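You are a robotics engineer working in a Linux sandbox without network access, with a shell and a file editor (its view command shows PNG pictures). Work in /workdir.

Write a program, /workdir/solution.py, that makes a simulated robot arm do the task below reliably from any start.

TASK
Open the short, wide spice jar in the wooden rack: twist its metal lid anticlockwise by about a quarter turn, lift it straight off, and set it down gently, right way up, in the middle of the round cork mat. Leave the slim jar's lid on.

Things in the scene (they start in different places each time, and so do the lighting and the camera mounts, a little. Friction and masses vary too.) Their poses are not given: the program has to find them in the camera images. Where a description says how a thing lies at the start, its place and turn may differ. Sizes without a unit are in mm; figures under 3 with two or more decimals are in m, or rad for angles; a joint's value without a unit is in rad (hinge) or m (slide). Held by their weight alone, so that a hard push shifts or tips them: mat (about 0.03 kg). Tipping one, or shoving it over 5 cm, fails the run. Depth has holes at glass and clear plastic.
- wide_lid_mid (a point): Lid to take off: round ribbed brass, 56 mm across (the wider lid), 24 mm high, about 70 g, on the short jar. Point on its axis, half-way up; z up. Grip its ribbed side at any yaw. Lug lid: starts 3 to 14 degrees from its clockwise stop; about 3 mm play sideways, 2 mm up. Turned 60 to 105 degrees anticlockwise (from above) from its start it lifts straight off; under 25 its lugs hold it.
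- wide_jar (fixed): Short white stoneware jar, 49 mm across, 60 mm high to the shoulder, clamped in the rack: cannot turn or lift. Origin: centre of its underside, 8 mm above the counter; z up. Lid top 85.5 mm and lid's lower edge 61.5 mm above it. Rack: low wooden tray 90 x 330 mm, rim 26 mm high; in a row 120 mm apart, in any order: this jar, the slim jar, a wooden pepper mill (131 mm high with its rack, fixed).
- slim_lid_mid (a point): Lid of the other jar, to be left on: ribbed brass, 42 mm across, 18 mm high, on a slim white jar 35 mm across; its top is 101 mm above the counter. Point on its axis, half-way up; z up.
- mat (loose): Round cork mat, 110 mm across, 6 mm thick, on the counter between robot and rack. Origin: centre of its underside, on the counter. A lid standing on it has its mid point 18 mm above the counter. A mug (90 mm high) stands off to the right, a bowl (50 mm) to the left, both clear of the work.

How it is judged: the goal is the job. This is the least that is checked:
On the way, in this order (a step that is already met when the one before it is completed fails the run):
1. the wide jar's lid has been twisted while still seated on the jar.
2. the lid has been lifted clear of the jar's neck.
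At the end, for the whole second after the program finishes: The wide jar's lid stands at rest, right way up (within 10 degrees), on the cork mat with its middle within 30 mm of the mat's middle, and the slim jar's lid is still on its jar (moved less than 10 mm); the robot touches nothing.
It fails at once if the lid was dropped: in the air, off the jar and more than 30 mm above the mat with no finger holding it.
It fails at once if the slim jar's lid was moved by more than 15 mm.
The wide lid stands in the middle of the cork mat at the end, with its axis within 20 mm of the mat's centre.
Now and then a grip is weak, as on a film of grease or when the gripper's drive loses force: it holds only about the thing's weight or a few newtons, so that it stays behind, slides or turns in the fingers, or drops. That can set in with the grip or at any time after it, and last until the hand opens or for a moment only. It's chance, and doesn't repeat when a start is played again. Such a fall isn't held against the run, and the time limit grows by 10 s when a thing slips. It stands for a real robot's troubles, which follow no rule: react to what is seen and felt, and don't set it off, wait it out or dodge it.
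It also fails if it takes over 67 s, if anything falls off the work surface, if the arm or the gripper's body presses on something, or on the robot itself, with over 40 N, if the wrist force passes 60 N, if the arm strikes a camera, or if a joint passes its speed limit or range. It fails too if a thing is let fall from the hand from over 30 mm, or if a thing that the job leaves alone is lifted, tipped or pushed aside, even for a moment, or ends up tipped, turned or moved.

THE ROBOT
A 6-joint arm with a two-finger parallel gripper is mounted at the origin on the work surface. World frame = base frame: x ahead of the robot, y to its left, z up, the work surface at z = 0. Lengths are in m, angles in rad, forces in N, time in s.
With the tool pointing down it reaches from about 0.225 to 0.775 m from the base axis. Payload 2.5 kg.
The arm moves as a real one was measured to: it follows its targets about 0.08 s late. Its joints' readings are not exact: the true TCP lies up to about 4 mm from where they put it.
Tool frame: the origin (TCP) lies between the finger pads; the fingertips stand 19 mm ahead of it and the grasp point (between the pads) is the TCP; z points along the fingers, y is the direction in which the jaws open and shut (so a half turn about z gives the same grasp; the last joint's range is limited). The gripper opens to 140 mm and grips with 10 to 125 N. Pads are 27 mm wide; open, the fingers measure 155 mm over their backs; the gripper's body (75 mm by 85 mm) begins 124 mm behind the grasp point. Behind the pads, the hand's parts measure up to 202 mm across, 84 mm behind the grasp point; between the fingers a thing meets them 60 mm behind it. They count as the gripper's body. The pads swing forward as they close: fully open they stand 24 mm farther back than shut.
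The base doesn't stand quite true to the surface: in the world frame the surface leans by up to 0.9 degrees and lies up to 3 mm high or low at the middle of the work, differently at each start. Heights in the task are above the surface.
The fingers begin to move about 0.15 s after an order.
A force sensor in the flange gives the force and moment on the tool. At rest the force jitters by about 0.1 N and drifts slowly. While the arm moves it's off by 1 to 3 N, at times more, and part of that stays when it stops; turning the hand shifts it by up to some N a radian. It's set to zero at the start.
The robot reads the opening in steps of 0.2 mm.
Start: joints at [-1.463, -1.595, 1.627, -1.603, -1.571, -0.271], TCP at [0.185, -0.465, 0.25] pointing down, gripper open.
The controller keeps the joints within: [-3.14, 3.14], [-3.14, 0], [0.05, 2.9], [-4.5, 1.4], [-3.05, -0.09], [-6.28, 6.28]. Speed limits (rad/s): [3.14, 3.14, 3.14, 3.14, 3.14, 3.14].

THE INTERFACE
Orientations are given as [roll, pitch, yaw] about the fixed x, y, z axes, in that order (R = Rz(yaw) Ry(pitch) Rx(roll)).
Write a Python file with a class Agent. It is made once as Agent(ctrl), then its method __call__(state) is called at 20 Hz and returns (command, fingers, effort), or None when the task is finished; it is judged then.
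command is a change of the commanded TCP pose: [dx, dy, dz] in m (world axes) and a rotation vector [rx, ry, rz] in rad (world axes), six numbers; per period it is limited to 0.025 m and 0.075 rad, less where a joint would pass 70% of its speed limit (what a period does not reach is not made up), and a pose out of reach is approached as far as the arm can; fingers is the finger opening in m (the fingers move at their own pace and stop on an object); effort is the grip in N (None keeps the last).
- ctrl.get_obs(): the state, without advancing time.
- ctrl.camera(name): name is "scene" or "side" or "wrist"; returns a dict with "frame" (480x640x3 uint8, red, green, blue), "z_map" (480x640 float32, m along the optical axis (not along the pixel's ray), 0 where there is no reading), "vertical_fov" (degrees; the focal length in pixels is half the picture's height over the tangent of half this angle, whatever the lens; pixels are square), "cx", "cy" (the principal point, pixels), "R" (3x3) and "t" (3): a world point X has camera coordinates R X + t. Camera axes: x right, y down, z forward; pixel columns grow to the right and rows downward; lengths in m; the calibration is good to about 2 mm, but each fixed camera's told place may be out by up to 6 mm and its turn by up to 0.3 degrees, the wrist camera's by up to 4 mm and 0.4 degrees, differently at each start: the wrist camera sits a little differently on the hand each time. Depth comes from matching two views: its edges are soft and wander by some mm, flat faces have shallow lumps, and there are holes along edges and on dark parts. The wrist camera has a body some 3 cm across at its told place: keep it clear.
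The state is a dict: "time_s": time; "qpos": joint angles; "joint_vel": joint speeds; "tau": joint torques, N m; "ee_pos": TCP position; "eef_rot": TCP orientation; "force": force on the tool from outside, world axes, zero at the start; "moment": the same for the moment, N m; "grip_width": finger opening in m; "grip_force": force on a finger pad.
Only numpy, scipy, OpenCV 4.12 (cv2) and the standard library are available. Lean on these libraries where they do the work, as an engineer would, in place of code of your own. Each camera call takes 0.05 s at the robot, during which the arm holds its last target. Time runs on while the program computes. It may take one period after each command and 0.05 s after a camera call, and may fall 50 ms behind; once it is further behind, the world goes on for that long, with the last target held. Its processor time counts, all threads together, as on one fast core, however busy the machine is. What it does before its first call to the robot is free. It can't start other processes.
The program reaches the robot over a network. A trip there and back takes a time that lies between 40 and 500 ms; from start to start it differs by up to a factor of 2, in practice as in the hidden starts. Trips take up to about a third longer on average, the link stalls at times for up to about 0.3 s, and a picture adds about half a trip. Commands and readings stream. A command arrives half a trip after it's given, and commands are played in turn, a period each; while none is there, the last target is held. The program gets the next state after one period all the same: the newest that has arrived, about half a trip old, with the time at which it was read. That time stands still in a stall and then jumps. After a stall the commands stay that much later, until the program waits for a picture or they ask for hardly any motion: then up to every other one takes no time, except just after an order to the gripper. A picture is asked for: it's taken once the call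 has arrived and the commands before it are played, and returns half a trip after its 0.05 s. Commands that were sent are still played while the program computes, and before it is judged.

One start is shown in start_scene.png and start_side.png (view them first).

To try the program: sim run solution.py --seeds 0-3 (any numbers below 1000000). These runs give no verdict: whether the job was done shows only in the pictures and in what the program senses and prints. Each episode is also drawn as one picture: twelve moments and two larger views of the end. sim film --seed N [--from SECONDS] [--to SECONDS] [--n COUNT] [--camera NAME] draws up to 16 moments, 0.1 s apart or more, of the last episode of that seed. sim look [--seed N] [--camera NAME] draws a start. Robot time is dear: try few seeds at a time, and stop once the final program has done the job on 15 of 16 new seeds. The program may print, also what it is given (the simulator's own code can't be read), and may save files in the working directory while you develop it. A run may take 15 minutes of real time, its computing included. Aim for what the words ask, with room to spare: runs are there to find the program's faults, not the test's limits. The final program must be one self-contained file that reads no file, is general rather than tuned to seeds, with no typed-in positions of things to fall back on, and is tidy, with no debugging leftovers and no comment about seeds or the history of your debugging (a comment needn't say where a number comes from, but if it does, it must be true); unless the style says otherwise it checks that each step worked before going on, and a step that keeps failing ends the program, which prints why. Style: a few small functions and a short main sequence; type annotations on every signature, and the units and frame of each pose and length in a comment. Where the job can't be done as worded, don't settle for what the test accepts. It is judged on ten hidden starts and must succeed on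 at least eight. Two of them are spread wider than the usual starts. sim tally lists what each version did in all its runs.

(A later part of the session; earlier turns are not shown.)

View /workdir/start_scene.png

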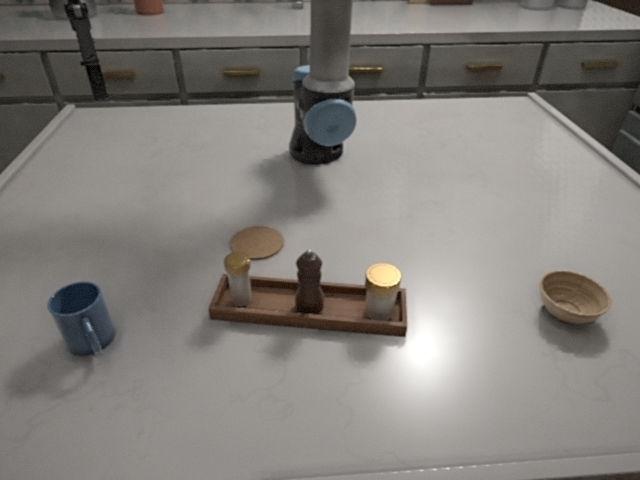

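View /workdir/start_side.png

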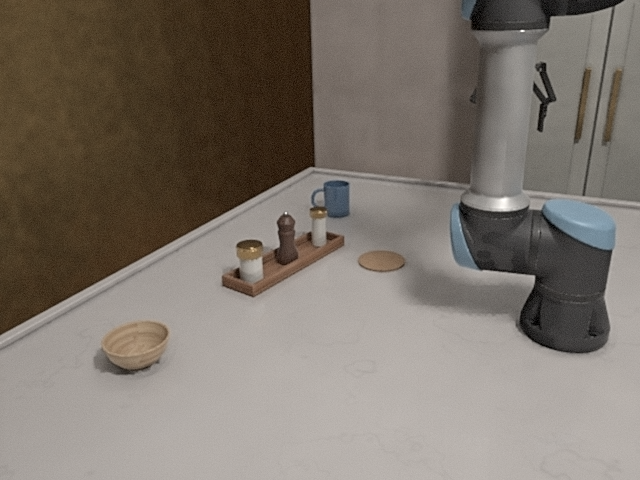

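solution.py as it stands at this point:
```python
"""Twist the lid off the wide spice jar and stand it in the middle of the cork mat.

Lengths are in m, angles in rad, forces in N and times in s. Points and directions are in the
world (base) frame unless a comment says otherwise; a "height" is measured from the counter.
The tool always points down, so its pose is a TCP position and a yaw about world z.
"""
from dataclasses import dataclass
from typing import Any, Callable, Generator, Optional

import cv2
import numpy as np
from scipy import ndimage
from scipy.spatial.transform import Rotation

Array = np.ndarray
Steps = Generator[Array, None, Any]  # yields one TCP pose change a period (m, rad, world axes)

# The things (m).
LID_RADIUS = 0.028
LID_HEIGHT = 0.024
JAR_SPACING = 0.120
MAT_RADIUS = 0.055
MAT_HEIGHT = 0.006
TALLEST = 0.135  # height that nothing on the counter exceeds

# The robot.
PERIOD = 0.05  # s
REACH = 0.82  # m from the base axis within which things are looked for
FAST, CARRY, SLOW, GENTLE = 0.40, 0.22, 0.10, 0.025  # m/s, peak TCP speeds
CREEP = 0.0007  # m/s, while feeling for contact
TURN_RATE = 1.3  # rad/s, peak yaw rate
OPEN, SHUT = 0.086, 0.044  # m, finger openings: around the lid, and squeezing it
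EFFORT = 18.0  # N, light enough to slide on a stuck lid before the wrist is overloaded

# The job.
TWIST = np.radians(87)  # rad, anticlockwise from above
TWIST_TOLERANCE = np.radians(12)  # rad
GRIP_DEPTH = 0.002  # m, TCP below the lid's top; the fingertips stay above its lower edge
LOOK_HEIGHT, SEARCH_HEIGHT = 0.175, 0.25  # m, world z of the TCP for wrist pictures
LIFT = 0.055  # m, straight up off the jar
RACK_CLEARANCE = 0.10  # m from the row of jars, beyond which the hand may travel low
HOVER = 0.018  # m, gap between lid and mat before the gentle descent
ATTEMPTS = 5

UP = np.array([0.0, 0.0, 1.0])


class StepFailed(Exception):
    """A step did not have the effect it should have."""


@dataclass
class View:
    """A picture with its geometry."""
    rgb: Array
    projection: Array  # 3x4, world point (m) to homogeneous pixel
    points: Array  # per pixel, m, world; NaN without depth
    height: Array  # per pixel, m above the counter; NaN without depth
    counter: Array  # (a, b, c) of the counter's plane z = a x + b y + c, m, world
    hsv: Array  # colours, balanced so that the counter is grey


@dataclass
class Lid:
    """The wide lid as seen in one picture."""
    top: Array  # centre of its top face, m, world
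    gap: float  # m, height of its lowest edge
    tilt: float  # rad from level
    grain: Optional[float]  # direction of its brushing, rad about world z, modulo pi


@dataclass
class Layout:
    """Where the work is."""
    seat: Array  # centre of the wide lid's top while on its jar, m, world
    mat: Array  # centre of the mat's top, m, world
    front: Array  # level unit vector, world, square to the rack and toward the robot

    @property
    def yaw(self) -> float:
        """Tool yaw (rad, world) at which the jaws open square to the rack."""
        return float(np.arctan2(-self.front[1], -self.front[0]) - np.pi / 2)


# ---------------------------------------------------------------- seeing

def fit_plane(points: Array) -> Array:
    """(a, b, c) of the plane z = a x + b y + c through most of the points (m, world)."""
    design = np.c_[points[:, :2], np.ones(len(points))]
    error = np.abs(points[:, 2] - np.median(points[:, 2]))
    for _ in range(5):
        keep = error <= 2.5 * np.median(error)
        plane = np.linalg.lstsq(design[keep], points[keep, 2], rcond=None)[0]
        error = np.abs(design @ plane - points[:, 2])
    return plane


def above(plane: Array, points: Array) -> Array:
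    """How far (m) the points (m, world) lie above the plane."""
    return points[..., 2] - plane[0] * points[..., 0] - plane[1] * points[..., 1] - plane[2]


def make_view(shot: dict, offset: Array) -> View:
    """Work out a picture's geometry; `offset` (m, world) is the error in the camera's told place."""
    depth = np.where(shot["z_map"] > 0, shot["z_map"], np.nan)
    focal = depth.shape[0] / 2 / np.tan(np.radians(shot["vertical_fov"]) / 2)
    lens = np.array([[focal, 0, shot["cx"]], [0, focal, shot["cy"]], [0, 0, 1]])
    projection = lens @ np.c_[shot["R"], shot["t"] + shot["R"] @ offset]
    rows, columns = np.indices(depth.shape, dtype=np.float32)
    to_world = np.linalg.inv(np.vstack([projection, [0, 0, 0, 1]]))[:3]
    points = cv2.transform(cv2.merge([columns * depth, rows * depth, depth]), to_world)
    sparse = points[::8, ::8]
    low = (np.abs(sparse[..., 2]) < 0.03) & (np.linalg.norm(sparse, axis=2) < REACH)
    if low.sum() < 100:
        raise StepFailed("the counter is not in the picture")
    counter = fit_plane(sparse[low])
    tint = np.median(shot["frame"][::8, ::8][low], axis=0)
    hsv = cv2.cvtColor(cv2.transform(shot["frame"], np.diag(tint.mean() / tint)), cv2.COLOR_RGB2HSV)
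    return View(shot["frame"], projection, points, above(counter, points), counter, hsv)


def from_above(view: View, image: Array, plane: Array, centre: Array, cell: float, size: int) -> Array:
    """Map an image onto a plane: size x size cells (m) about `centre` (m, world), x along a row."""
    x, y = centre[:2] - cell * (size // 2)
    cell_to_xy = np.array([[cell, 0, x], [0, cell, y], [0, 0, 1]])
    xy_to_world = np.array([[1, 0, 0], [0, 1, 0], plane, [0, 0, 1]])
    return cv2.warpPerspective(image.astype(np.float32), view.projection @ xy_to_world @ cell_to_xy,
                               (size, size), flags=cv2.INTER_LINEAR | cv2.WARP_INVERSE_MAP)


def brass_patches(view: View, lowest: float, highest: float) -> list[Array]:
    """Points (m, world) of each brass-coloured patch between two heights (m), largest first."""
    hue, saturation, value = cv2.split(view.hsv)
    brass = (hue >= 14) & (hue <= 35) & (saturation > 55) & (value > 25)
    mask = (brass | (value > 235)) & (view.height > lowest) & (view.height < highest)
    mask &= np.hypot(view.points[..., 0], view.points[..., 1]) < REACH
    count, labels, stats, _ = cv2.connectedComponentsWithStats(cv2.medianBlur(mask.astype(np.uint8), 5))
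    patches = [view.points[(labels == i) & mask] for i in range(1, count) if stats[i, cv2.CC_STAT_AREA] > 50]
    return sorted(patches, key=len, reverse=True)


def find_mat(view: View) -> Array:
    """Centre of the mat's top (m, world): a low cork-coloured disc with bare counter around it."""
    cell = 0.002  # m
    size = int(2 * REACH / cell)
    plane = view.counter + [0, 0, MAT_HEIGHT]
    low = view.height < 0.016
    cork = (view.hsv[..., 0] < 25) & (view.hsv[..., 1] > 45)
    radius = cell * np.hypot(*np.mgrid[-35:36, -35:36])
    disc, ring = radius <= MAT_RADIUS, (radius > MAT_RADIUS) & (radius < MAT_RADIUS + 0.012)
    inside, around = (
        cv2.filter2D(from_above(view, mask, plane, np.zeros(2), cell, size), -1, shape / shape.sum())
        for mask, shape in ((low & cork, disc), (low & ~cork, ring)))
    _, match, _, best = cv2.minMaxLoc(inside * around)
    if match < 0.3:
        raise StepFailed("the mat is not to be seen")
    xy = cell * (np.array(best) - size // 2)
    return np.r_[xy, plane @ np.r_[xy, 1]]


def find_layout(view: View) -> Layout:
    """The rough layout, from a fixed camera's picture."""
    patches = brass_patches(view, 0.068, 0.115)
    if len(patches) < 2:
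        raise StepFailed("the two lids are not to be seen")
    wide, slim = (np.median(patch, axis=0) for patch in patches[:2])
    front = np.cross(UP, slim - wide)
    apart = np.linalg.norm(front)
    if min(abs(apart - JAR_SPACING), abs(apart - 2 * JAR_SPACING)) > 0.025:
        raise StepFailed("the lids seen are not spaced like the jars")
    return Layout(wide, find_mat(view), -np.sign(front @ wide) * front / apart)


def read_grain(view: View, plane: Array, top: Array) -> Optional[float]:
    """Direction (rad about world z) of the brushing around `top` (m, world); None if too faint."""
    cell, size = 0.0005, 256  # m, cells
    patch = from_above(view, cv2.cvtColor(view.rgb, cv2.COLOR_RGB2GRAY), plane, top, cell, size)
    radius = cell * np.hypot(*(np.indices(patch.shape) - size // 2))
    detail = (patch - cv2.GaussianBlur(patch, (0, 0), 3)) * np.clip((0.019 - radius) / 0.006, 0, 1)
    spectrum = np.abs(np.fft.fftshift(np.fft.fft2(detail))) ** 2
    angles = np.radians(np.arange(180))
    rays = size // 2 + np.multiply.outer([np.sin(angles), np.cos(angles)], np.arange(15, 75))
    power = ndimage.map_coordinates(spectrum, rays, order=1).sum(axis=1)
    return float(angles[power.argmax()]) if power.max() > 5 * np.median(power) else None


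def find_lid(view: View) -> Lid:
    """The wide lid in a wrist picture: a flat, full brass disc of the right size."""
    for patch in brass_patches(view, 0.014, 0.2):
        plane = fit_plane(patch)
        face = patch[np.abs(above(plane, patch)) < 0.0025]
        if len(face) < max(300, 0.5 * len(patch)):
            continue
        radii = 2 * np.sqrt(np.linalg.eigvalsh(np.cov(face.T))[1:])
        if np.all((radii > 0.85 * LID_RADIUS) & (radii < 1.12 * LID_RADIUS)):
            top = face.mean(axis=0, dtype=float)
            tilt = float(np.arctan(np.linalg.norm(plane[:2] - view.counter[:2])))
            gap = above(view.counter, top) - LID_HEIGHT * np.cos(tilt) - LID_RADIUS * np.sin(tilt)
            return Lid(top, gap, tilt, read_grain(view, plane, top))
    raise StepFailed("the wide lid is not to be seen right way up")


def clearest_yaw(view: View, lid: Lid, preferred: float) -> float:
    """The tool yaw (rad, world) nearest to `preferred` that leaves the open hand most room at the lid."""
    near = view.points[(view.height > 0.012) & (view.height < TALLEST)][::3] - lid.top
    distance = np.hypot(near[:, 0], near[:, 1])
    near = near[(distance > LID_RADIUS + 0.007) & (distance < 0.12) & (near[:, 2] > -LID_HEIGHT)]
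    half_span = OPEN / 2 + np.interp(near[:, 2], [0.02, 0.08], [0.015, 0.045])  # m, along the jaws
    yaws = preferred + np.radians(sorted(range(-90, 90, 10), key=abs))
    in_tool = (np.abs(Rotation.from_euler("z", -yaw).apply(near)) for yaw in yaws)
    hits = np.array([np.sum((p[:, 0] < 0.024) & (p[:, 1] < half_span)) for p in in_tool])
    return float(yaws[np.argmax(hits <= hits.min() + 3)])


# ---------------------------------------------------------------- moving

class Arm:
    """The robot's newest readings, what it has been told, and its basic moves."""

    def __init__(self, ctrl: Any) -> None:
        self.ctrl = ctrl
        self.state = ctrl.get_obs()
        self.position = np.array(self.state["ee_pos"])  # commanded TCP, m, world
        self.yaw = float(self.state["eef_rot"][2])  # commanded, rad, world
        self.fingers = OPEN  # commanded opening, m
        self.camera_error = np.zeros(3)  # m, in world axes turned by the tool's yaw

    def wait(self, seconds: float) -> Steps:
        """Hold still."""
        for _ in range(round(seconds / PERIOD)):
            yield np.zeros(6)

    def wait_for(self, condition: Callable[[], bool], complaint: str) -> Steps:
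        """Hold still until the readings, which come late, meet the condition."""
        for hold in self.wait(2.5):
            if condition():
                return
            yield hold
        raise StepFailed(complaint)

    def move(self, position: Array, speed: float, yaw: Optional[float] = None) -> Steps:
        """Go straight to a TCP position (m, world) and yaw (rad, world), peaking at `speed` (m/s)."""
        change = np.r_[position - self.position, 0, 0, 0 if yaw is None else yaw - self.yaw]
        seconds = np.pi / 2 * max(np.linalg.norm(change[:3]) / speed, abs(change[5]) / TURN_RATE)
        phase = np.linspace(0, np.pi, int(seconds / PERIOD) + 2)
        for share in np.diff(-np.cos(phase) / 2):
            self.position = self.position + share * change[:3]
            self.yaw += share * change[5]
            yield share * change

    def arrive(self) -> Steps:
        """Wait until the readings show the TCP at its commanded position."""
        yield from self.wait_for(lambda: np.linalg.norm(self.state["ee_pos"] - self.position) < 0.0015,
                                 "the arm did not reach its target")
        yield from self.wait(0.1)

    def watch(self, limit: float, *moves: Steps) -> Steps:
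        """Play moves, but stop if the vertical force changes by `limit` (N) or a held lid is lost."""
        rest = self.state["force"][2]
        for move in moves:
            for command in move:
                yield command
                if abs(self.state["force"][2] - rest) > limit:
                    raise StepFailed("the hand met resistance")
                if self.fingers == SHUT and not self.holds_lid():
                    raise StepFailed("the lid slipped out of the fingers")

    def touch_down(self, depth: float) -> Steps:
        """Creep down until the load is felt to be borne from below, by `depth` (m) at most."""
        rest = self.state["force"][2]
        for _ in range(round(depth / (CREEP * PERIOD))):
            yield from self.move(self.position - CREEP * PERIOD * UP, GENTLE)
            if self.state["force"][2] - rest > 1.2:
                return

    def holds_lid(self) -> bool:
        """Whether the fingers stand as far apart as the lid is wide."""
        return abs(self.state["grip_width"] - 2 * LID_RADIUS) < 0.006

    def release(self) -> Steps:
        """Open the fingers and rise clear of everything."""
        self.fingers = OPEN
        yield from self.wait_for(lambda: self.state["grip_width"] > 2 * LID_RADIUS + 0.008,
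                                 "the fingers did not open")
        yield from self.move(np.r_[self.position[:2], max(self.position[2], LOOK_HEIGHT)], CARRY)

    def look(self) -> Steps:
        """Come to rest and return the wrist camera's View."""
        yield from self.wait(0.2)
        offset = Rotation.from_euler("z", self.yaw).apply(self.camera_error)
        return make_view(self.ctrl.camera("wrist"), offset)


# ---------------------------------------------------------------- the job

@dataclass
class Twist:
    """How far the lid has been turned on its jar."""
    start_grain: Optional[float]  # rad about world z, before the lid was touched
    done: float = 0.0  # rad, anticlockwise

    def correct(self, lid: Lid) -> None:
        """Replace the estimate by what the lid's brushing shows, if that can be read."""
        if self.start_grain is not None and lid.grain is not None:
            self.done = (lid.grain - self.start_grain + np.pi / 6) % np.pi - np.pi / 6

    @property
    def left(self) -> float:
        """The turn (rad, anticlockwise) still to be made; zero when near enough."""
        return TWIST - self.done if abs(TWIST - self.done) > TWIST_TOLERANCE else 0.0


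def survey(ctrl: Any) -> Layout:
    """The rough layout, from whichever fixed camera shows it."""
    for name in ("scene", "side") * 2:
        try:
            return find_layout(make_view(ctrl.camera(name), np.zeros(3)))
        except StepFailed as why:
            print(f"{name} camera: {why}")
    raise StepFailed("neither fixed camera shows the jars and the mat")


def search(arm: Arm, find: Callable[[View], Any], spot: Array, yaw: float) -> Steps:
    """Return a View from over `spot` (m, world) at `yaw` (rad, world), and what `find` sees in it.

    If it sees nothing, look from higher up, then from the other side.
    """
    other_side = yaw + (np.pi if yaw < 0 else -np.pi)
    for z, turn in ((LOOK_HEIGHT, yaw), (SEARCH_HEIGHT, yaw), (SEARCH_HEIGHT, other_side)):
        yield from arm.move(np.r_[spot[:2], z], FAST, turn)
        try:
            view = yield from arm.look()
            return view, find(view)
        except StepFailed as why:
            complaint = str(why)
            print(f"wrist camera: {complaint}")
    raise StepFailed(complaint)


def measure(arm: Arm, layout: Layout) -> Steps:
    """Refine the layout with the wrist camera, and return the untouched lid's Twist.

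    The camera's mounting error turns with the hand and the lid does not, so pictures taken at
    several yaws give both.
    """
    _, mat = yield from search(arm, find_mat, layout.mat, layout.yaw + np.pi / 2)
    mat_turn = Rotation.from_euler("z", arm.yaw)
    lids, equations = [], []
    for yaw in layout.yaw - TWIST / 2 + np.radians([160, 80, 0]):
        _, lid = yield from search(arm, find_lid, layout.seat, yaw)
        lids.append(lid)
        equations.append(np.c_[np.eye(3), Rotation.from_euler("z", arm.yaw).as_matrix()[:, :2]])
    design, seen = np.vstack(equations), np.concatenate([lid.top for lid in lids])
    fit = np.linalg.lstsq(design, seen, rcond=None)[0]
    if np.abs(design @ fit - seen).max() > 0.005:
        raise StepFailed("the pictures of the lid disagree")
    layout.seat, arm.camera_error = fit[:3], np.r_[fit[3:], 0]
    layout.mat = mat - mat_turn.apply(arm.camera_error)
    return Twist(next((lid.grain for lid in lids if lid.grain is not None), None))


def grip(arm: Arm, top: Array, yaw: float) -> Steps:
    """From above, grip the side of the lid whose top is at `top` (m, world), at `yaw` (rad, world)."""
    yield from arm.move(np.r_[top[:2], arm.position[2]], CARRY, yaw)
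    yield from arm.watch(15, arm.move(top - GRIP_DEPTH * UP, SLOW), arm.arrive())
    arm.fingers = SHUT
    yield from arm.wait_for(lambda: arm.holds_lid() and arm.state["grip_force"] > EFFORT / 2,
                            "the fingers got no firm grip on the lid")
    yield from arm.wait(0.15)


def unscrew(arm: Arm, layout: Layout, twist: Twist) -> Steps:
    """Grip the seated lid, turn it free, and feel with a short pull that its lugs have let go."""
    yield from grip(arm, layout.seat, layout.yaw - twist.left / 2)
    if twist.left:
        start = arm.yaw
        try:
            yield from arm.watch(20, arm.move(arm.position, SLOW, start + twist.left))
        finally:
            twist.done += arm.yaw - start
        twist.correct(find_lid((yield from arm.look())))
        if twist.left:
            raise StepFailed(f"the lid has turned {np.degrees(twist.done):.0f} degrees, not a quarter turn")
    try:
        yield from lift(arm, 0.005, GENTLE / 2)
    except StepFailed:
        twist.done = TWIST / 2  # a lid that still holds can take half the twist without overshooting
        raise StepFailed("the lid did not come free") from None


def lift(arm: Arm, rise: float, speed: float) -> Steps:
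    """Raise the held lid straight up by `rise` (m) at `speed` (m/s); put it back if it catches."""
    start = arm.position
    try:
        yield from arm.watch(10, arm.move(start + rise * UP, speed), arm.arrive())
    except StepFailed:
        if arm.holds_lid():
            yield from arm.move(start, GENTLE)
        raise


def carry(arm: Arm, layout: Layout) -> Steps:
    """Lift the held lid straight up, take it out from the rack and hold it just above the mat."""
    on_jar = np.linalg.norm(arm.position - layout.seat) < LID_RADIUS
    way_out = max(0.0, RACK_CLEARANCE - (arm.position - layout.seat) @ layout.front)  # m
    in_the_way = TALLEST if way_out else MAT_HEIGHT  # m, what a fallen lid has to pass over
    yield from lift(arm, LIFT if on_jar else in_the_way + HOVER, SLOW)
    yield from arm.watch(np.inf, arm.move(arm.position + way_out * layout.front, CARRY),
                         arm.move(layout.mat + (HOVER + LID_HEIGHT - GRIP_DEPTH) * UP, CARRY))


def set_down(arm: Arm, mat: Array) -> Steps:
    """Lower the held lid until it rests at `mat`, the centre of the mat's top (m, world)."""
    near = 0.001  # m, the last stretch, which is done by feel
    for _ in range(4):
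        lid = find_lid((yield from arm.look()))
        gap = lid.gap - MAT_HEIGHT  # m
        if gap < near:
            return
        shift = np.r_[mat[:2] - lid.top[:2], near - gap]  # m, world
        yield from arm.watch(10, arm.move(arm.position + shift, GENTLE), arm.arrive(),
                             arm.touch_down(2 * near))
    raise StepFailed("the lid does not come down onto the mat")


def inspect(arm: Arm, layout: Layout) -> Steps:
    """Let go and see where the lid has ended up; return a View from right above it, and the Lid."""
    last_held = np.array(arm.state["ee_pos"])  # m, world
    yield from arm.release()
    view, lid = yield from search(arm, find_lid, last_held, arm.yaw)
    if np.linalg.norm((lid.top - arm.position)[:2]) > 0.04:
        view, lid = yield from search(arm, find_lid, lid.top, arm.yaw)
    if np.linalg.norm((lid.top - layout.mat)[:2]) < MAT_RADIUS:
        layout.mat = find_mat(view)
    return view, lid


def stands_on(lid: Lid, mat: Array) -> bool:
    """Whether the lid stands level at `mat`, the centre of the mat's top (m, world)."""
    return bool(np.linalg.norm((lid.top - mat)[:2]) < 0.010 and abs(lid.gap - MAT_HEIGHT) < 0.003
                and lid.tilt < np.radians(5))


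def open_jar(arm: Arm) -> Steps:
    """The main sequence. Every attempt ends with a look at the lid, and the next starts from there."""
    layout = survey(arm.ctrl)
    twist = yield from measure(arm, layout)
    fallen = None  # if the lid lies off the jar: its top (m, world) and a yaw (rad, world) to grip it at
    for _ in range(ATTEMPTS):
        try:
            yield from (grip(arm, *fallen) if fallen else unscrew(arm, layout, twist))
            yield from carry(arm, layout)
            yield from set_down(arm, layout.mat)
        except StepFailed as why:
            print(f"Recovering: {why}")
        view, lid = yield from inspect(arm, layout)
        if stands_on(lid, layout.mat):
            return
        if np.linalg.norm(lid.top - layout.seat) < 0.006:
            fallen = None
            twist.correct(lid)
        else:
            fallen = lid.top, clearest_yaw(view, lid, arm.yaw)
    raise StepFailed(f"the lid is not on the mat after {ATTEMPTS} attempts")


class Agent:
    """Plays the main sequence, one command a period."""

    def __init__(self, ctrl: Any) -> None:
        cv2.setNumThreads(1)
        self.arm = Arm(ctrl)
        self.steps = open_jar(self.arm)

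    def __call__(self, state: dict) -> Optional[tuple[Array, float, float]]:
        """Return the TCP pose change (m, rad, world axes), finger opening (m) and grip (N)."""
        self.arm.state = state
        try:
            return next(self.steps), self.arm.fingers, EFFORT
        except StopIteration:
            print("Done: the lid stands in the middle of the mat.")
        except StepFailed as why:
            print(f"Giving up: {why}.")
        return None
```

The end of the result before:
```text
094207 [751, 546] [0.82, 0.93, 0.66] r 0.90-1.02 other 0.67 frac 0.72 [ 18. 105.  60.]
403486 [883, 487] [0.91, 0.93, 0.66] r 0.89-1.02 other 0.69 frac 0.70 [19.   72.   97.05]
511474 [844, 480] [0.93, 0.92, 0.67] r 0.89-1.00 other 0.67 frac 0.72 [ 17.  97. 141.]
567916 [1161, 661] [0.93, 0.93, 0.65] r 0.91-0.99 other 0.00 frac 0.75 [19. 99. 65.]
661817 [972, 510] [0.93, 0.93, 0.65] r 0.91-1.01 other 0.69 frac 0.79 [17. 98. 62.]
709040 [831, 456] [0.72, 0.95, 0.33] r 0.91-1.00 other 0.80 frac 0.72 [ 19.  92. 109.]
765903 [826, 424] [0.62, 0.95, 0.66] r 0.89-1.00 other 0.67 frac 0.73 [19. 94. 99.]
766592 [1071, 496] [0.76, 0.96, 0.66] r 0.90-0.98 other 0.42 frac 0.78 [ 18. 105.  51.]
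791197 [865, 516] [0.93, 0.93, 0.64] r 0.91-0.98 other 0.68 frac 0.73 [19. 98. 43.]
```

```bash
cd /workdir; sed -i 's/radii > 0.85 \* LID/radii > 0.82 * LID/; s/max(300, 0.5 \* len/max(300, 0.45 * len/' solution.py; sed -n '205,470p' solution.py; sim run solution.py --seeds 100-107
```

```text
    near = view.points[(view.height > 0.012) & (view.height < TALLEST)][::3] - lid.top
    distance = np.hypot(near[:, 0], near[:, 1])
    near = near[(distance > LID_RADIUS + 0.007) & (distance < 0.12) & (near[:, 2] > -LID_HEIGHT)]
    half_span = OPEN / 2 + np.interp(near[:, 2], [0.02, 0.08], [0.015, 0.045])  # m, along the jaws
    yaws = preferred + np.radians(sorted(range(-90, 90, 10), key=abs))
    in_tool = (np.abs(Rotation.from_euler("z", -yaw).apply(near)) for yaw in yaws)
    hits = np.array([np.sum((p[:, 0] < 0.024) & (p[:, 1] < half_span)) for p in in_tool])
    return float(yaws[np.argmax(hits <= hits.min() + 3)])


# ---------------------------------------------------------------- moving

class Arm:
    """The robot's newest readings, what it has been told, and its basic moves."""

    def __init__(self, ctrl: Any) -> None:
        self.ctrl = ctrl
        self.state = ctrl.get_obs()
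        self.position = np.array(self.state["ee_pos"])  # commanded TCP, m, world
        self.yaw = float(self.state["eef_rot"][2])  # commanded, rad, world
        self.fingers = OPEN  # commanded opening, m
        self.camera_error = np.zeros(3)  # m, in world axes turned by the tool's yaw

    def wait(self, seconds: float) -> Steps:
        """Hold still."""
        for _ in range(round(seconds / PERIOD)):
            yield np.zeros(6)

    def wait_for(self, condition: Callable[[], bool], complaint: str) -> Steps:
        """Hold still until the readings, which come late, meet the condition."""
        for hold in self.wait(2.5):
            if condition():
                return
            yield hold
        raise StepFailed(complaint)

    def move(self, position: Array, speed: float, yaw: Optional[float] = None) -> Steps:
        """Go straight to a TCP position (m, world) and yaw (rad, world), peaking at `speed` (m/s)."""
        change = np.r_[position - self.position, 0, 0, 0 if yaw is None else yaw - self.yaw]
        seconds = np.pi / 2 * max(np.linalg.norm(change[:3]) / speed, abs(change[5]) / TURN_RATE)
        phase = np.linspace(0, np.pi, int(seconds / PERIOD) + 2)
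        for share in np.diff(-np.cos(phase) / 2):
            self.position = self.position + share * change[:3]
            self.yaw += share * change[5]
            yield share * change

    def arrive(self) -> Steps:
        """Wait until the readings show the TCP at its commanded position."""
        yield from self.wait_for(lambda: np.linalg.norm(self.state["ee_pos"] - self.position) < 0.0015,
                                 "the arm did not reach its target")
        yield from self.wait(0.1)

    def watch(self, limit: float, *moves: Steps) -> Steps:
        """Play moves, but stop if the vertical force changes by `limit` (N) or a held lid is lost."""
        rest = self.state["force"][2]
        for move in moves:
            for command in move:
                yield command
                if abs(self.state["force"][2] - rest) > limit:
                    raise StepFailed("the hand met resistance")
                if self.fingers == SHUT and not self.holds_lid():
                    raise StepFailed("the lid slipped out of the fingers")

    def touch_down(self, depth: float) -> Steps:
        """Creep down until the load is felt to be borne from below, by `depth` (m) at most."""
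        rest = self.state["force"][2]
        for _ in range(round(depth / (CREEP * PERIOD))):
            yield from self.move(self.position - CREEP * PERIOD * UP, GENTLE)
            if self.state["force"][2] - rest > 1.2:
                return

    def holds_lid(self) -> bool:
        """Whether the fingers stand as far apart as the lid is wide."""
        return abs(self.state["grip_width"] - 2 * LID_RADIUS) < 0.006

    def release(self) -> Steps:
        """Open the fingers and rise clear of everything."""
        self.fingers = OPEN
        yield from self.wait_for(lambda: self.state["grip_width"] > 2 * LID_RADIUS + 0.008,
                                 "the fingers did not open")
        yield from self.move(np.r_[self.position[:2], max(self.position[2], LOOK_HEIGHT)], CARRY)

    def look(self) -> Steps:
        """Come to rest and return the wrist camera's View."""
        yield from self.wait(0.2)
        offset = Rotation.from_euler("z", self.yaw).apply(self.camera_error)
        return make_view(self.ctrl.camera("wrist"), offset)


# ---------------------------------------------------------------- the job

@dataclass
class Twist:
    """How far the lid has been turned on its jar."""
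    start_grain: Optional[float]  # rad about world z, before the lid was touched
    done: float = 0.0  # rad, anticlockwise

    def correct(self, lid: Lid) -> None:
        """Replace the estimate by what the lid's brushing shows, if that can be read."""
        if self.start_grain is not None and lid.grain is not None:
            self.done = (lid.grain - self.start_grain + np.pi / 6) % np.pi - np.pi / 6

    @property
    def left(self) -> float:
        """The turn (rad, anticlockwise) still to be made; zero when near enough."""
        return TWIST - self.done if abs(TWIST - self.done) > TWIST_TOLERANCE else 0.0


def survey(ctrl: Any) -> Layout:
    """The rough layout, from whichever fixed camera shows it."""
    for name in ("scene", "side") * 2:
        try:
            return find_layout(make_view(ctrl.camera(name), np.zeros(3)))
        except StepFailed as why:
            print(f"{name} camera: {why}")
    raise StepFailed("neither fixed camera shows the jars and the mat")


def search(arm: Arm, find: Callable[[View], Any], spot: Array, yaw: float) -> Steps:
    """Return a View from over `spot` (m, world) at `yaw` (rad, world), and what `find` sees in it.

    If it sees nothing, look from higher up, then from the other side.
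    """
    other_side = yaw + (np.pi if yaw < 0 else -np.pi)
    for z, turn in ((LOOK_HEIGHT, yaw), (SEARCH_HEIGHT, yaw), (SEARCH_HEIGHT, other_side)):
        yield from arm.move(np.r_[spot[:2], z], FAST, turn)
        try:
            view = yield from arm.look()
            return view, find(view)
        except StepFailed as why:
            complaint = str(why)
            print(f"wrist camera: {complaint}")
    raise StepFailed(complaint)


def measure(arm: Arm, layout: Layout) -> Steps:
    """Refine the layout with the wrist camera, and return the untouched lid's Twist.

    The camera's mounting error turns with the hand and the lid does not, so pictures taken at
    several yaws give both.
    """
    _, mat = yield from search(arm, find_mat, layout.mat, layout.yaw + np.pi / 2)
    mat_turn = Rotation.from_euler("z", arm.yaw)
    lids, equations = [], []
    for yaw in layout.yaw - TWIST / 2 + np.radians([160, 80, 0]):
        _, lid = yield from search(arm, find_lid, layout.seat, yaw)
        lids.append(lid)
        equations.append(np.c_[np.eye(3), Rotation.from_euler("z", arm.yaw).as_matrix()[:, :2]])
    design, seen = np.vstack(equations), np.concatenate([lid.top for lid in lids])
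    fit = np.linalg.lstsq(design, seen, rcond=None)[0]
    if np.abs(design @ fit - seen).max() > 0.005:
        raise StepFailed("the pictures of the lid disagree")
    layout.seat, arm.camera_error = fit[:3], np.r_[fit[3:], 0]
    layout.mat = mat - mat_turn.apply(arm.camera_error)
    return Twist(next((lid.grain for lid in lids if lid.grain is not None), None))


def grip(arm: Arm, top: Array, yaw: float) -> Steps:
    """From above, grip the side of the lid whose top is at `top` (m, world), at `yaw` (rad, world)."""
    yield from arm.move(np.r_[top[:2], arm.position[2]], CARRY, yaw)
    yield from arm.watch(15, arm.move(top - GRIP_DEPTH * UP, SLOW), arm.arrive())
    arm.fingers = SHUT
    yield from arm.wait_for(lambda: arm.holds_lid() and arm.state["grip_force"] > EFFORT / 2,
                            "the fingers got no firm grip on the lid")
    yield from arm.wait(0.15)


def unscrew(arm: Arm, layout: Layout, twist: Twist) -> Steps:
    """Grip the seated lid, turn it free, and feel with a short pull that its lugs have let go."""
    yield from grip(arm, layout.seat, layout.yaw - twist.left / 2)
    if twist.left:
        start = arm.yaw
        try:
            yield from arm.watch(20, arm.move(arm.position, SLOW, start + twist.left))
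        finally:
            twist.done += arm.yaw - start
        twist.correct(find_lid((yield from arm.look())))
        if twist.left:
            raise StepFailed(f"the lid has turned {np.degrees(twist.done):.0f} degrees, not a quarter turn")
    try:
        yield from lift(arm, 0.005, GENTLE / 2)
    except StepFailed:
        twist.done = TWIST / 2  # a lid that still holds can take half the twist without overshooting
        raise StepFailed("the lid did not come free") from None


def lift(arm: Arm, rise: float, speed: float) -> Steps:
    """Raise the held lid straight up by `rise` (m) at `speed` (m/s); put it back if it catches."""
    start = arm.position
    try:
        yield from arm.watch(10, arm.move(start + rise * UP, speed), arm.arrive())
    except StepFailed:
        if arm.holds_lid():
            yield from arm.move(start, GENTLE)
        raise


def carry(arm: Arm, layout: Layout) -> Steps:
    """Lift the held lid straight up, take it out from the rack and hold it just above the mat."""
    on_jar = np.linalg.norm(arm.position - layout.seat) < LID_RADIUS
    way_out = max(0.0, RACK_CLEARANCE - (arm.position - layout.seat) @ layout.front)  # m
    in_the_way = TALLEST if way_out else MAT_HEIGHT  # m, what a fallen lid has to pass over
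    yield from lift(arm, LIFT if on_jar else in_the_way + HOVER, SLOW)
    yield from arm.watch(np.inf, arm.move(arm.position + way_out * layout.front, CARRY),
                         arm.move(layout.mat + (HOVER + LID_HEIGHT - GRIP_DEPTH) * UP, CARRY))


def set_down(arm: Arm, mat: Array) -> Steps:
    """Lower the held lid until it rests at `mat`, the centre of the mat's top (m, world)."""
    near = 0.001  # m, the last stretch, which is done by feel
    for _ in range(4):
        lid = find_lid((yield from arm.look()))
        gap = lid.gap - MAT_HEIGHT  # m
        if gap < near:
            return
        shift = np.r_[mat[:2] - lid.top[:2], near - gap]  # m, world
        yield from arm.watch(10, arm.move(arm.position + shift, GENTLE), arm.arrive(),
                             arm.touch_down(2 * near))
    raise StepFailed("the lid does not come down onto the mat")


def inspect(arm: Arm, layout: Layout) -> Steps:
    """Let go and see where the lid has ended up; return a View from right above it, and the Lid."""
    last_held = np.array(arm.state["ee_pos"])  # m, world
    yield from arm.release()
    view, lid = yield from search(arm, find_lid, last_held, arm.yaw)
    if np.linalg.norm((lid.top - arm.position)[:2]) > 0.04:
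        view, lid = yield from search(arm, find_lid, lid.top, arm.yaw)
    if np.linalg.norm((lid.top - layout.mat)[:2]) < MAT_RADIUS:
        layout.mat = find_mat(view)
    return view, lid


def stands_on(lid: Lid, mat: Array) -> bool:
    """Whether the lid stands level at `mat`, the centre of the mat's top (m, world)."""
    return bool(np.linalg.norm((lid.top - mat)[:2]) < 0.010 and abs(lid.gap - MAT_HEIGHT) < 0.003
                and lid.tilt < np.radians(5))


def open_jar(arm: Arm) -> Steps:
    """The main sequence. Every attempt ends with a look at the lid, and the next starts from there."""
    layout = survey(arm.ctrl)
    twist = yield from measure(arm, layout)
    fallen = None  # if the lid lies off the jar: its top (m, world) and a yaw (rad, world) to grip it at
    for _ in range(ATTEMPTS):
        try:
            yield from (grip(arm, *fallen) if fallen else unscrew(arm, layout, twist))
            yield from carry(arm, layout)
            yield from set_down(arm, layout.mat)
        except StepFailed as why:
            print(f"Recovering: {why}")
        view, lid = yield from inspect(arm, layout)
        if stands_on(lid, layout.mat):
            return
        if np.linalg.norm(lid.top - layout.seat) < 0.006:
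            fallen = None
            twist.correct(lid)
        else:
            fallen = lid.top, clearest_yaw(view, lid, arm.yaw)
    raise StepFailed(f"the lid is not on the mat after {ATTEMPTS} attempts")


class Agent:
    """Plays the main sequence, one command a period."""

    def __init__(self, ctrl: Any) -> None:
seed 100: ran (26.12 s)
  peaks (forces smoothed over 0.04 s; joint_speed as a share of its limit): {'wrist_N': 3.05, 'joint_speed': 0.41}
  printed:
    Done: the lid stands in the middle of the mat.
seed 101: ran (25.91 s)
  peaks (forces smoothed over 0.04 s; joint_speed as a share of its limit): {'wrist_N': 4.84, 'joint_speed': 0.41}
  printed:
    Done: the lid stands in the middle of the mat.
seed 102: ran (27.81 s, 0.07 s of it while the program computed)
  peaks (forces smoothed over 0.04 s; joint_speed as a share of its limit): {'wrist_N': 3.6, 'joint_speed': 0.41}
  printed:
    Done: the lid stands in the middle of the mat.
seed 103: ran (25.39 s, 0.05 s of it while the program computed)
  peaks (forces smoothed over 0.04 s; joint_speed as a share of its limit): {'wrist_N': 3.35, 'joint_speed': 0.41}
  printed:
    Done: the lid stands in the middle of the mat.
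seed 104: ran (26.22 s, 0.07 s of it while the program computed)
  peaks (forces smoothed over 0.04 s; joint_speed as a share of its limit): {'wrist_N': 3.66, 'joint_speed': 0.41}
  printed:
    Done: the lid stands in the middle of the mat.
seed 105: ran (25.81 s, 0.08 s of it while the program computed)
  peaks (forces smoothed over 0.04 s; joint_speed as a share of its limit): {'wrist_N': 3.27, 'joint_speed': 0.41}
  printed:
    Done: the lid stands in the middle of the mat.
seed 106: ran (25.95 s)
  peaks (forces smoothed over 0.04 s; joint_speed as a share of its limit): {'wrist_N': 4.5, 'joint_speed': 0.41}
  printed:
    Done: the lid stands in the middle of the mat.
seed 107: ran (28.18 s, 0.07 s of it while the program computed)
  peaks (forces smoothed over 0.04 s; joint_speed as a share of its limit): {'wrist_N': 4.74, 'joint_speed': 0.41}
  printed:
    Done: the lid stands in the middle of the mat.
seed 100 drawn, picture: /workdir/pics/film_20_100.png
seed 101 drawn, picture: /workdir/pics/film_20_101.png
seed 102 drawn, picture: /workdir/pics/film_20_102.png
seed 103 drawn, picture: /workdir/pics/film_20_103.png
seed 104 drawn, picture: /workdir/pics/film_20_104.png
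seed 105 drawn, picture: /workdir/pics/film_20_105.png
seed 106 drawn, picture: /workdir/pics/film_20_106.png
seed 107 drawn, picture: /workdir/pics/film_20_107.png
8 run
```

```bash
cd /workdir; sim run solution.py --seeds 108-115 | grep -v drawn; python3 -c "
import cv2,glob,numpy as np
I=[cv2.resize(cv2.imread(glob.glob(f'pics/film_*_{s}.png')[0])[675:],(660,248),interpolation=cv2.INTER_AREA) for s in range(100,116)];I+=[I[0]*0]*2
cv2.imwrite('o.png',np.vstack([np.hstack(I[i:i+3]) for i in range(0,18,3)]))"; sim tally
```

View /workdir/o.png

```text
seed 108: ran (33.23 s, 0.1 s of it while the program computed)
  peaks (forces smoothed over 0.04 s; joint_speed as a share of its limit): {'wrist_N': 4.42, 'joint_speed': 0.41}
  printed:
    Recovering: the lid slipped out of the fingers
    Done: the lid stands in the middle of the mat.
seed 109: ran (26.76 s, 0.05 s of it while the program computed)
  peaks (forces smoothed over 0.04 s; joint_speed as a share of its limit): {'wrist_N': 4.77, 'joint_speed': 0.41}
  printed:
    Done: the lid stands in the middle of the mat.
seed 110: ran (30.31 s)
  peaks (forces smoothed over 0.04 s; joint_speed as a share of its limit): {'wrist_N': 3.87, 'joint_speed': 0.41}
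  printed:
    Recovering: the lid slipped out of the fingers
    Done: the lid stands in the middle of the mat.
seed 111: ran (24.73 s)
  peaks (forces smoothed over 0.04 s; joint_speed as a share of its limit): {'wrist_N': 3.83, 'joint_speed': 0.41}
  printed:
    Done: the lid stands in the middle of the mat.
seed 112: ran (27.61 s, 0.05 s of it while the program computed)
  peaks (forces smoothed over 0.04 s; joint_speed as a share of its limit): {'wrist_N': 4.02, 'joint_speed': 0.41}
  printed:
    Done: the lid stands in the middle of the mat.
seed 113: ran (26.62 s)
  peaks (forces smoothed over 0.04 s; joint_speed as a share of its limit): {'wrist_N': 3.59, 'joint_speed': 0.41}
  printed:
    Done: the lid stands in the middle of the mat.
seed 114: ran (25.12 s)
  peaks (forces smoothed over 0.04 s; joint_speed as a share of its limit): {'wrist_N': 3.26, 'joint_speed': 0.41}
  printed:
    Done: the lid stands in the middle of the mat.
seed 115: ran (26.47 s)
  peaks (forces smoothed over 0.04 s; joint_speed as a share of its limit): {'wrist_N': 3.83, 'joint_speed': 0.41}
  printed:
    Done: the lid stands in the middle of the mat.
8 run
version 1, probe.py: 1 runs, on seeds 0; peak wrist force 0 N, highest fall 0 mm, largest shift of a thing to be left alone 0 mm
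version 2, probe.py: 2 runs, on seeds 0-1; peak wrist force 5 N, highest fall 0 mm, largest shift of a thing to be left alone 0 mm
version 3, dev.py: 4 runs, on seeds 2-5; peak wrist force 30 N, highest fall 0 mm, largest shift of a thing to be left alone 0 mm
version 4, dev_twist.py: 1 runs, on seeds 6; peak wrist force 17 N, highest fall 0 mm, largest shift of a thing to be left alone 0 mm
version 5, dev_blind.py: 1 runs, on seeds 7; peak wrist force 15 N, highest fall 0 mm, largest shift of a thing to be left alone 0 mm
version 6, dev_up.py: 1 runs, on seeds 8; peak wrist force 5 N, highest fall 15 mm, largest shift of a thing to be left alone 0 mm
version 7, dev_out.py: 1 runs, on seeds 9; peak wrist force 4 N, highest fall 28 mm, largest shift of a thing to be left alone 0 mm
version 8, dev_out.py: 1 runs, on seeds 10; peak wrist force 4 N, highest fall 108 mm, largest shift of a thing to be left alone 0 mm
version 9, solution.py as it stands: 16 runs, on seeds 100-115; peak wrist force 5 N, highest fall 0 mm, largest shift of a thing to be left alone 0 mm
```

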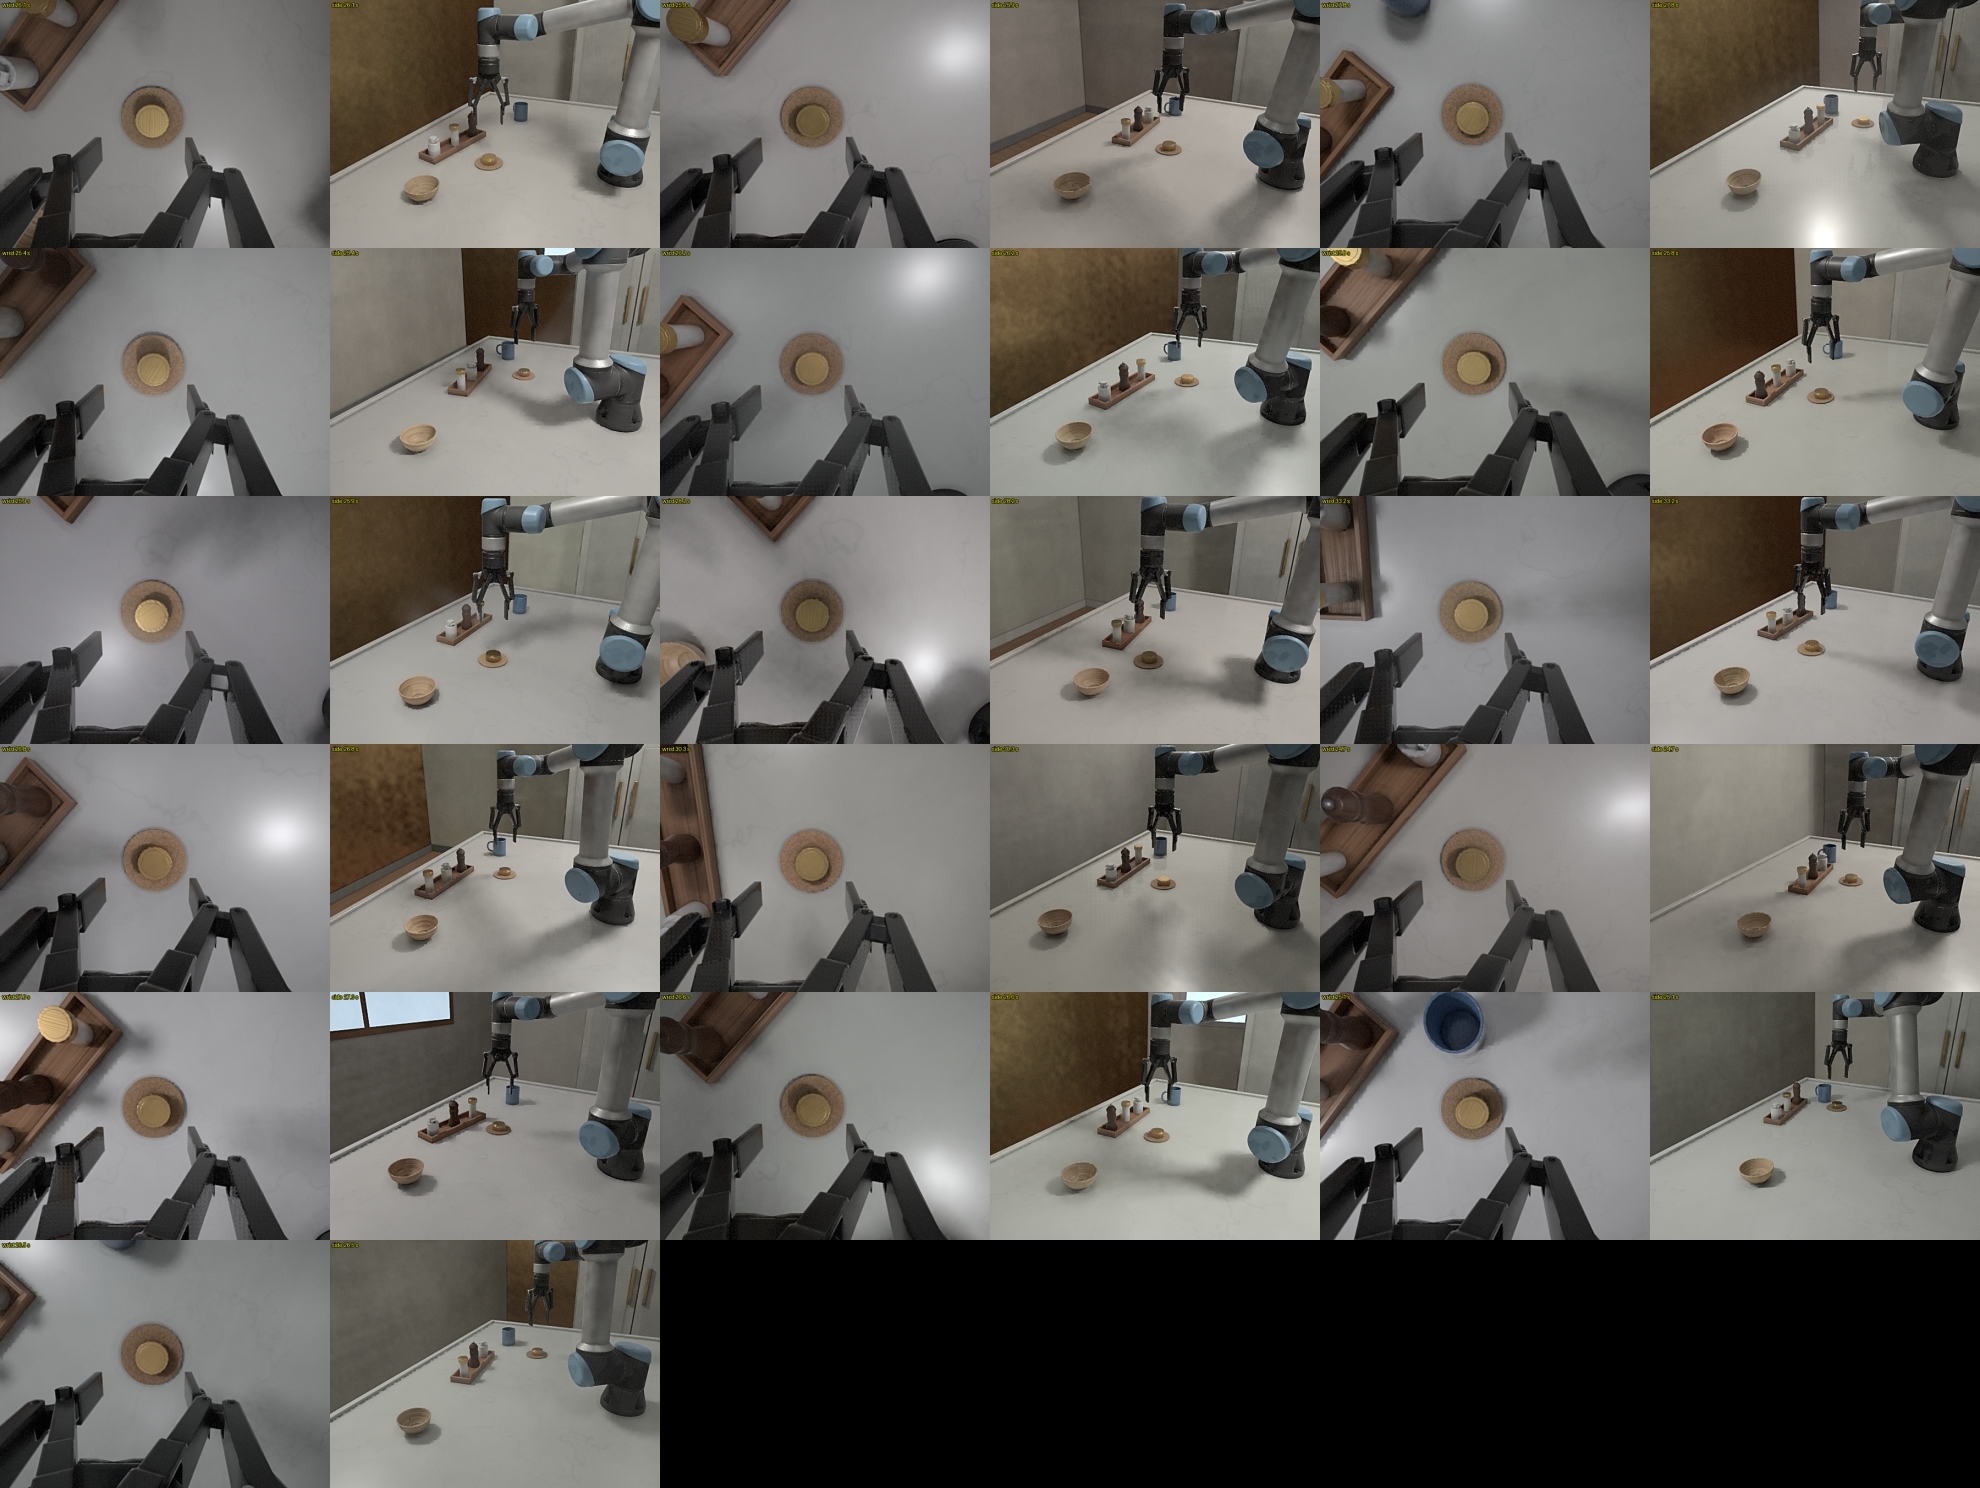

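```bash
cd /workdir; a=$(sim film --seed 108 --from 14 --to 25 --n 12 --camera wrist | grep -o '/workdir[^ ]*png'); b=$(sim film --seed 110 --from 13 --to 24 --n 12 --camera wrist | grep -o '/workdir[^ ]*png'); python3 -c "
import cv2,numpy as np
cv2.imwrite('o.png',np.vstack([cv2.imread('$a'),cv2.imread('$b')]))"; mkdir -p dev; mv dev*.py probe.py wrap.py inj.py t.py t2.py t3.py v.py v2.py v3.py v4.py data dev/; ls; grep -niE 'seed|debug|pickle|open\(' solution.py
```

View /workdir/o.png

```text
dev
o.png
pics
solution.py
start_scene.png
start_side.png
```

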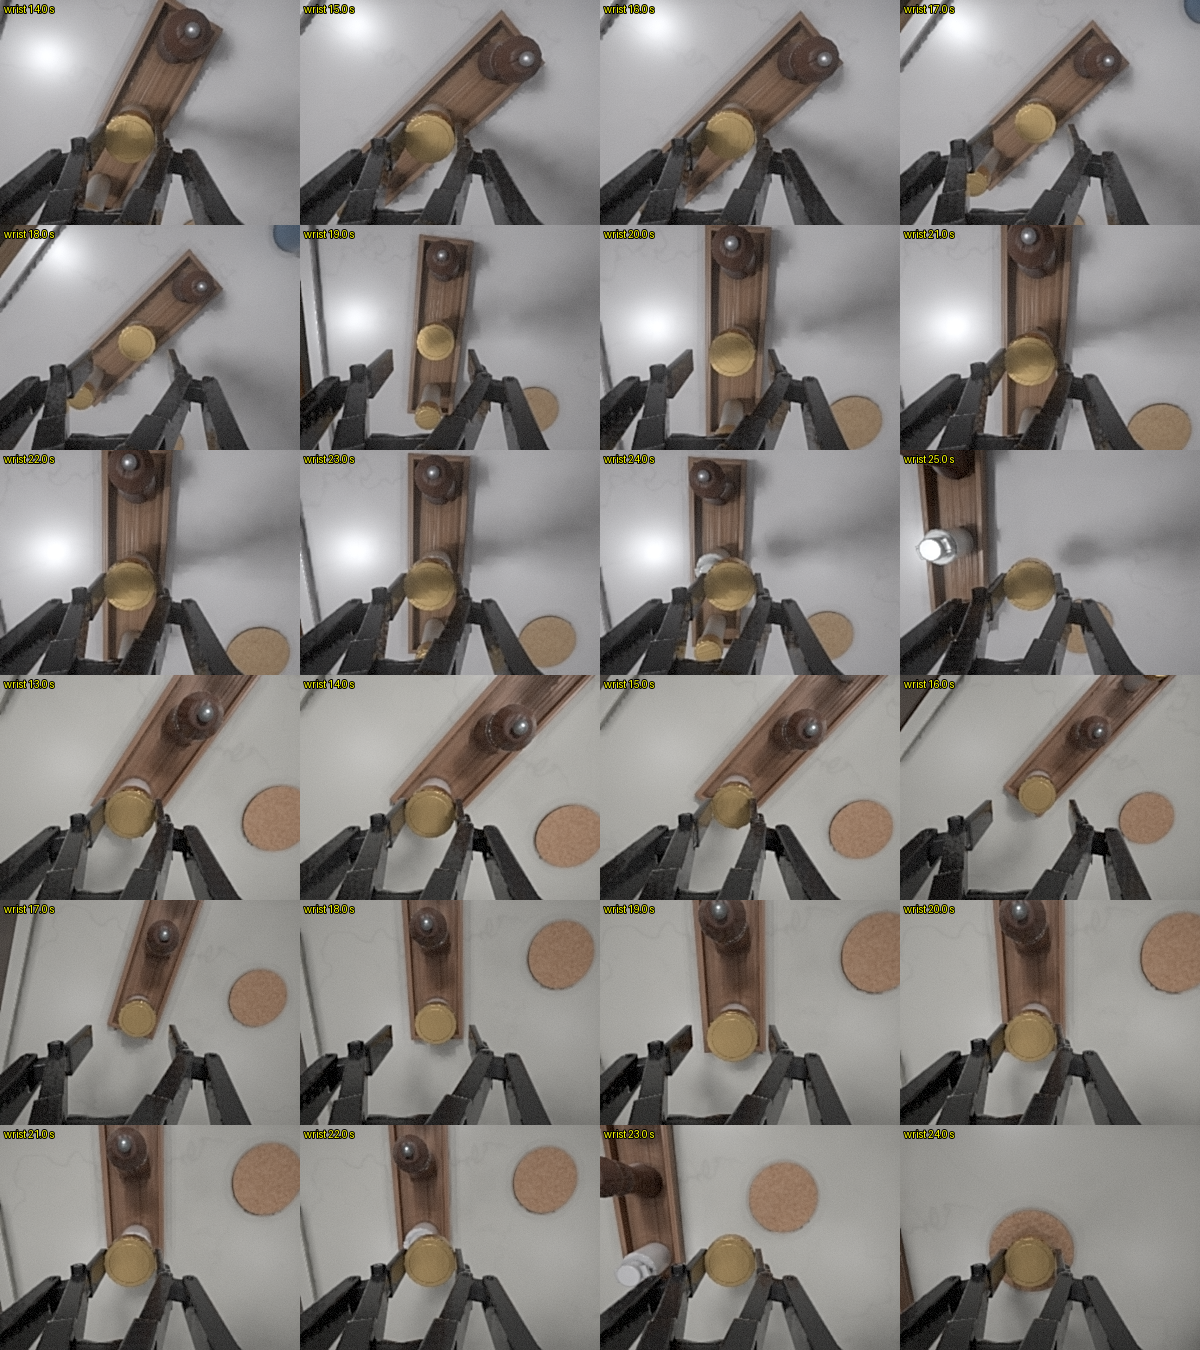

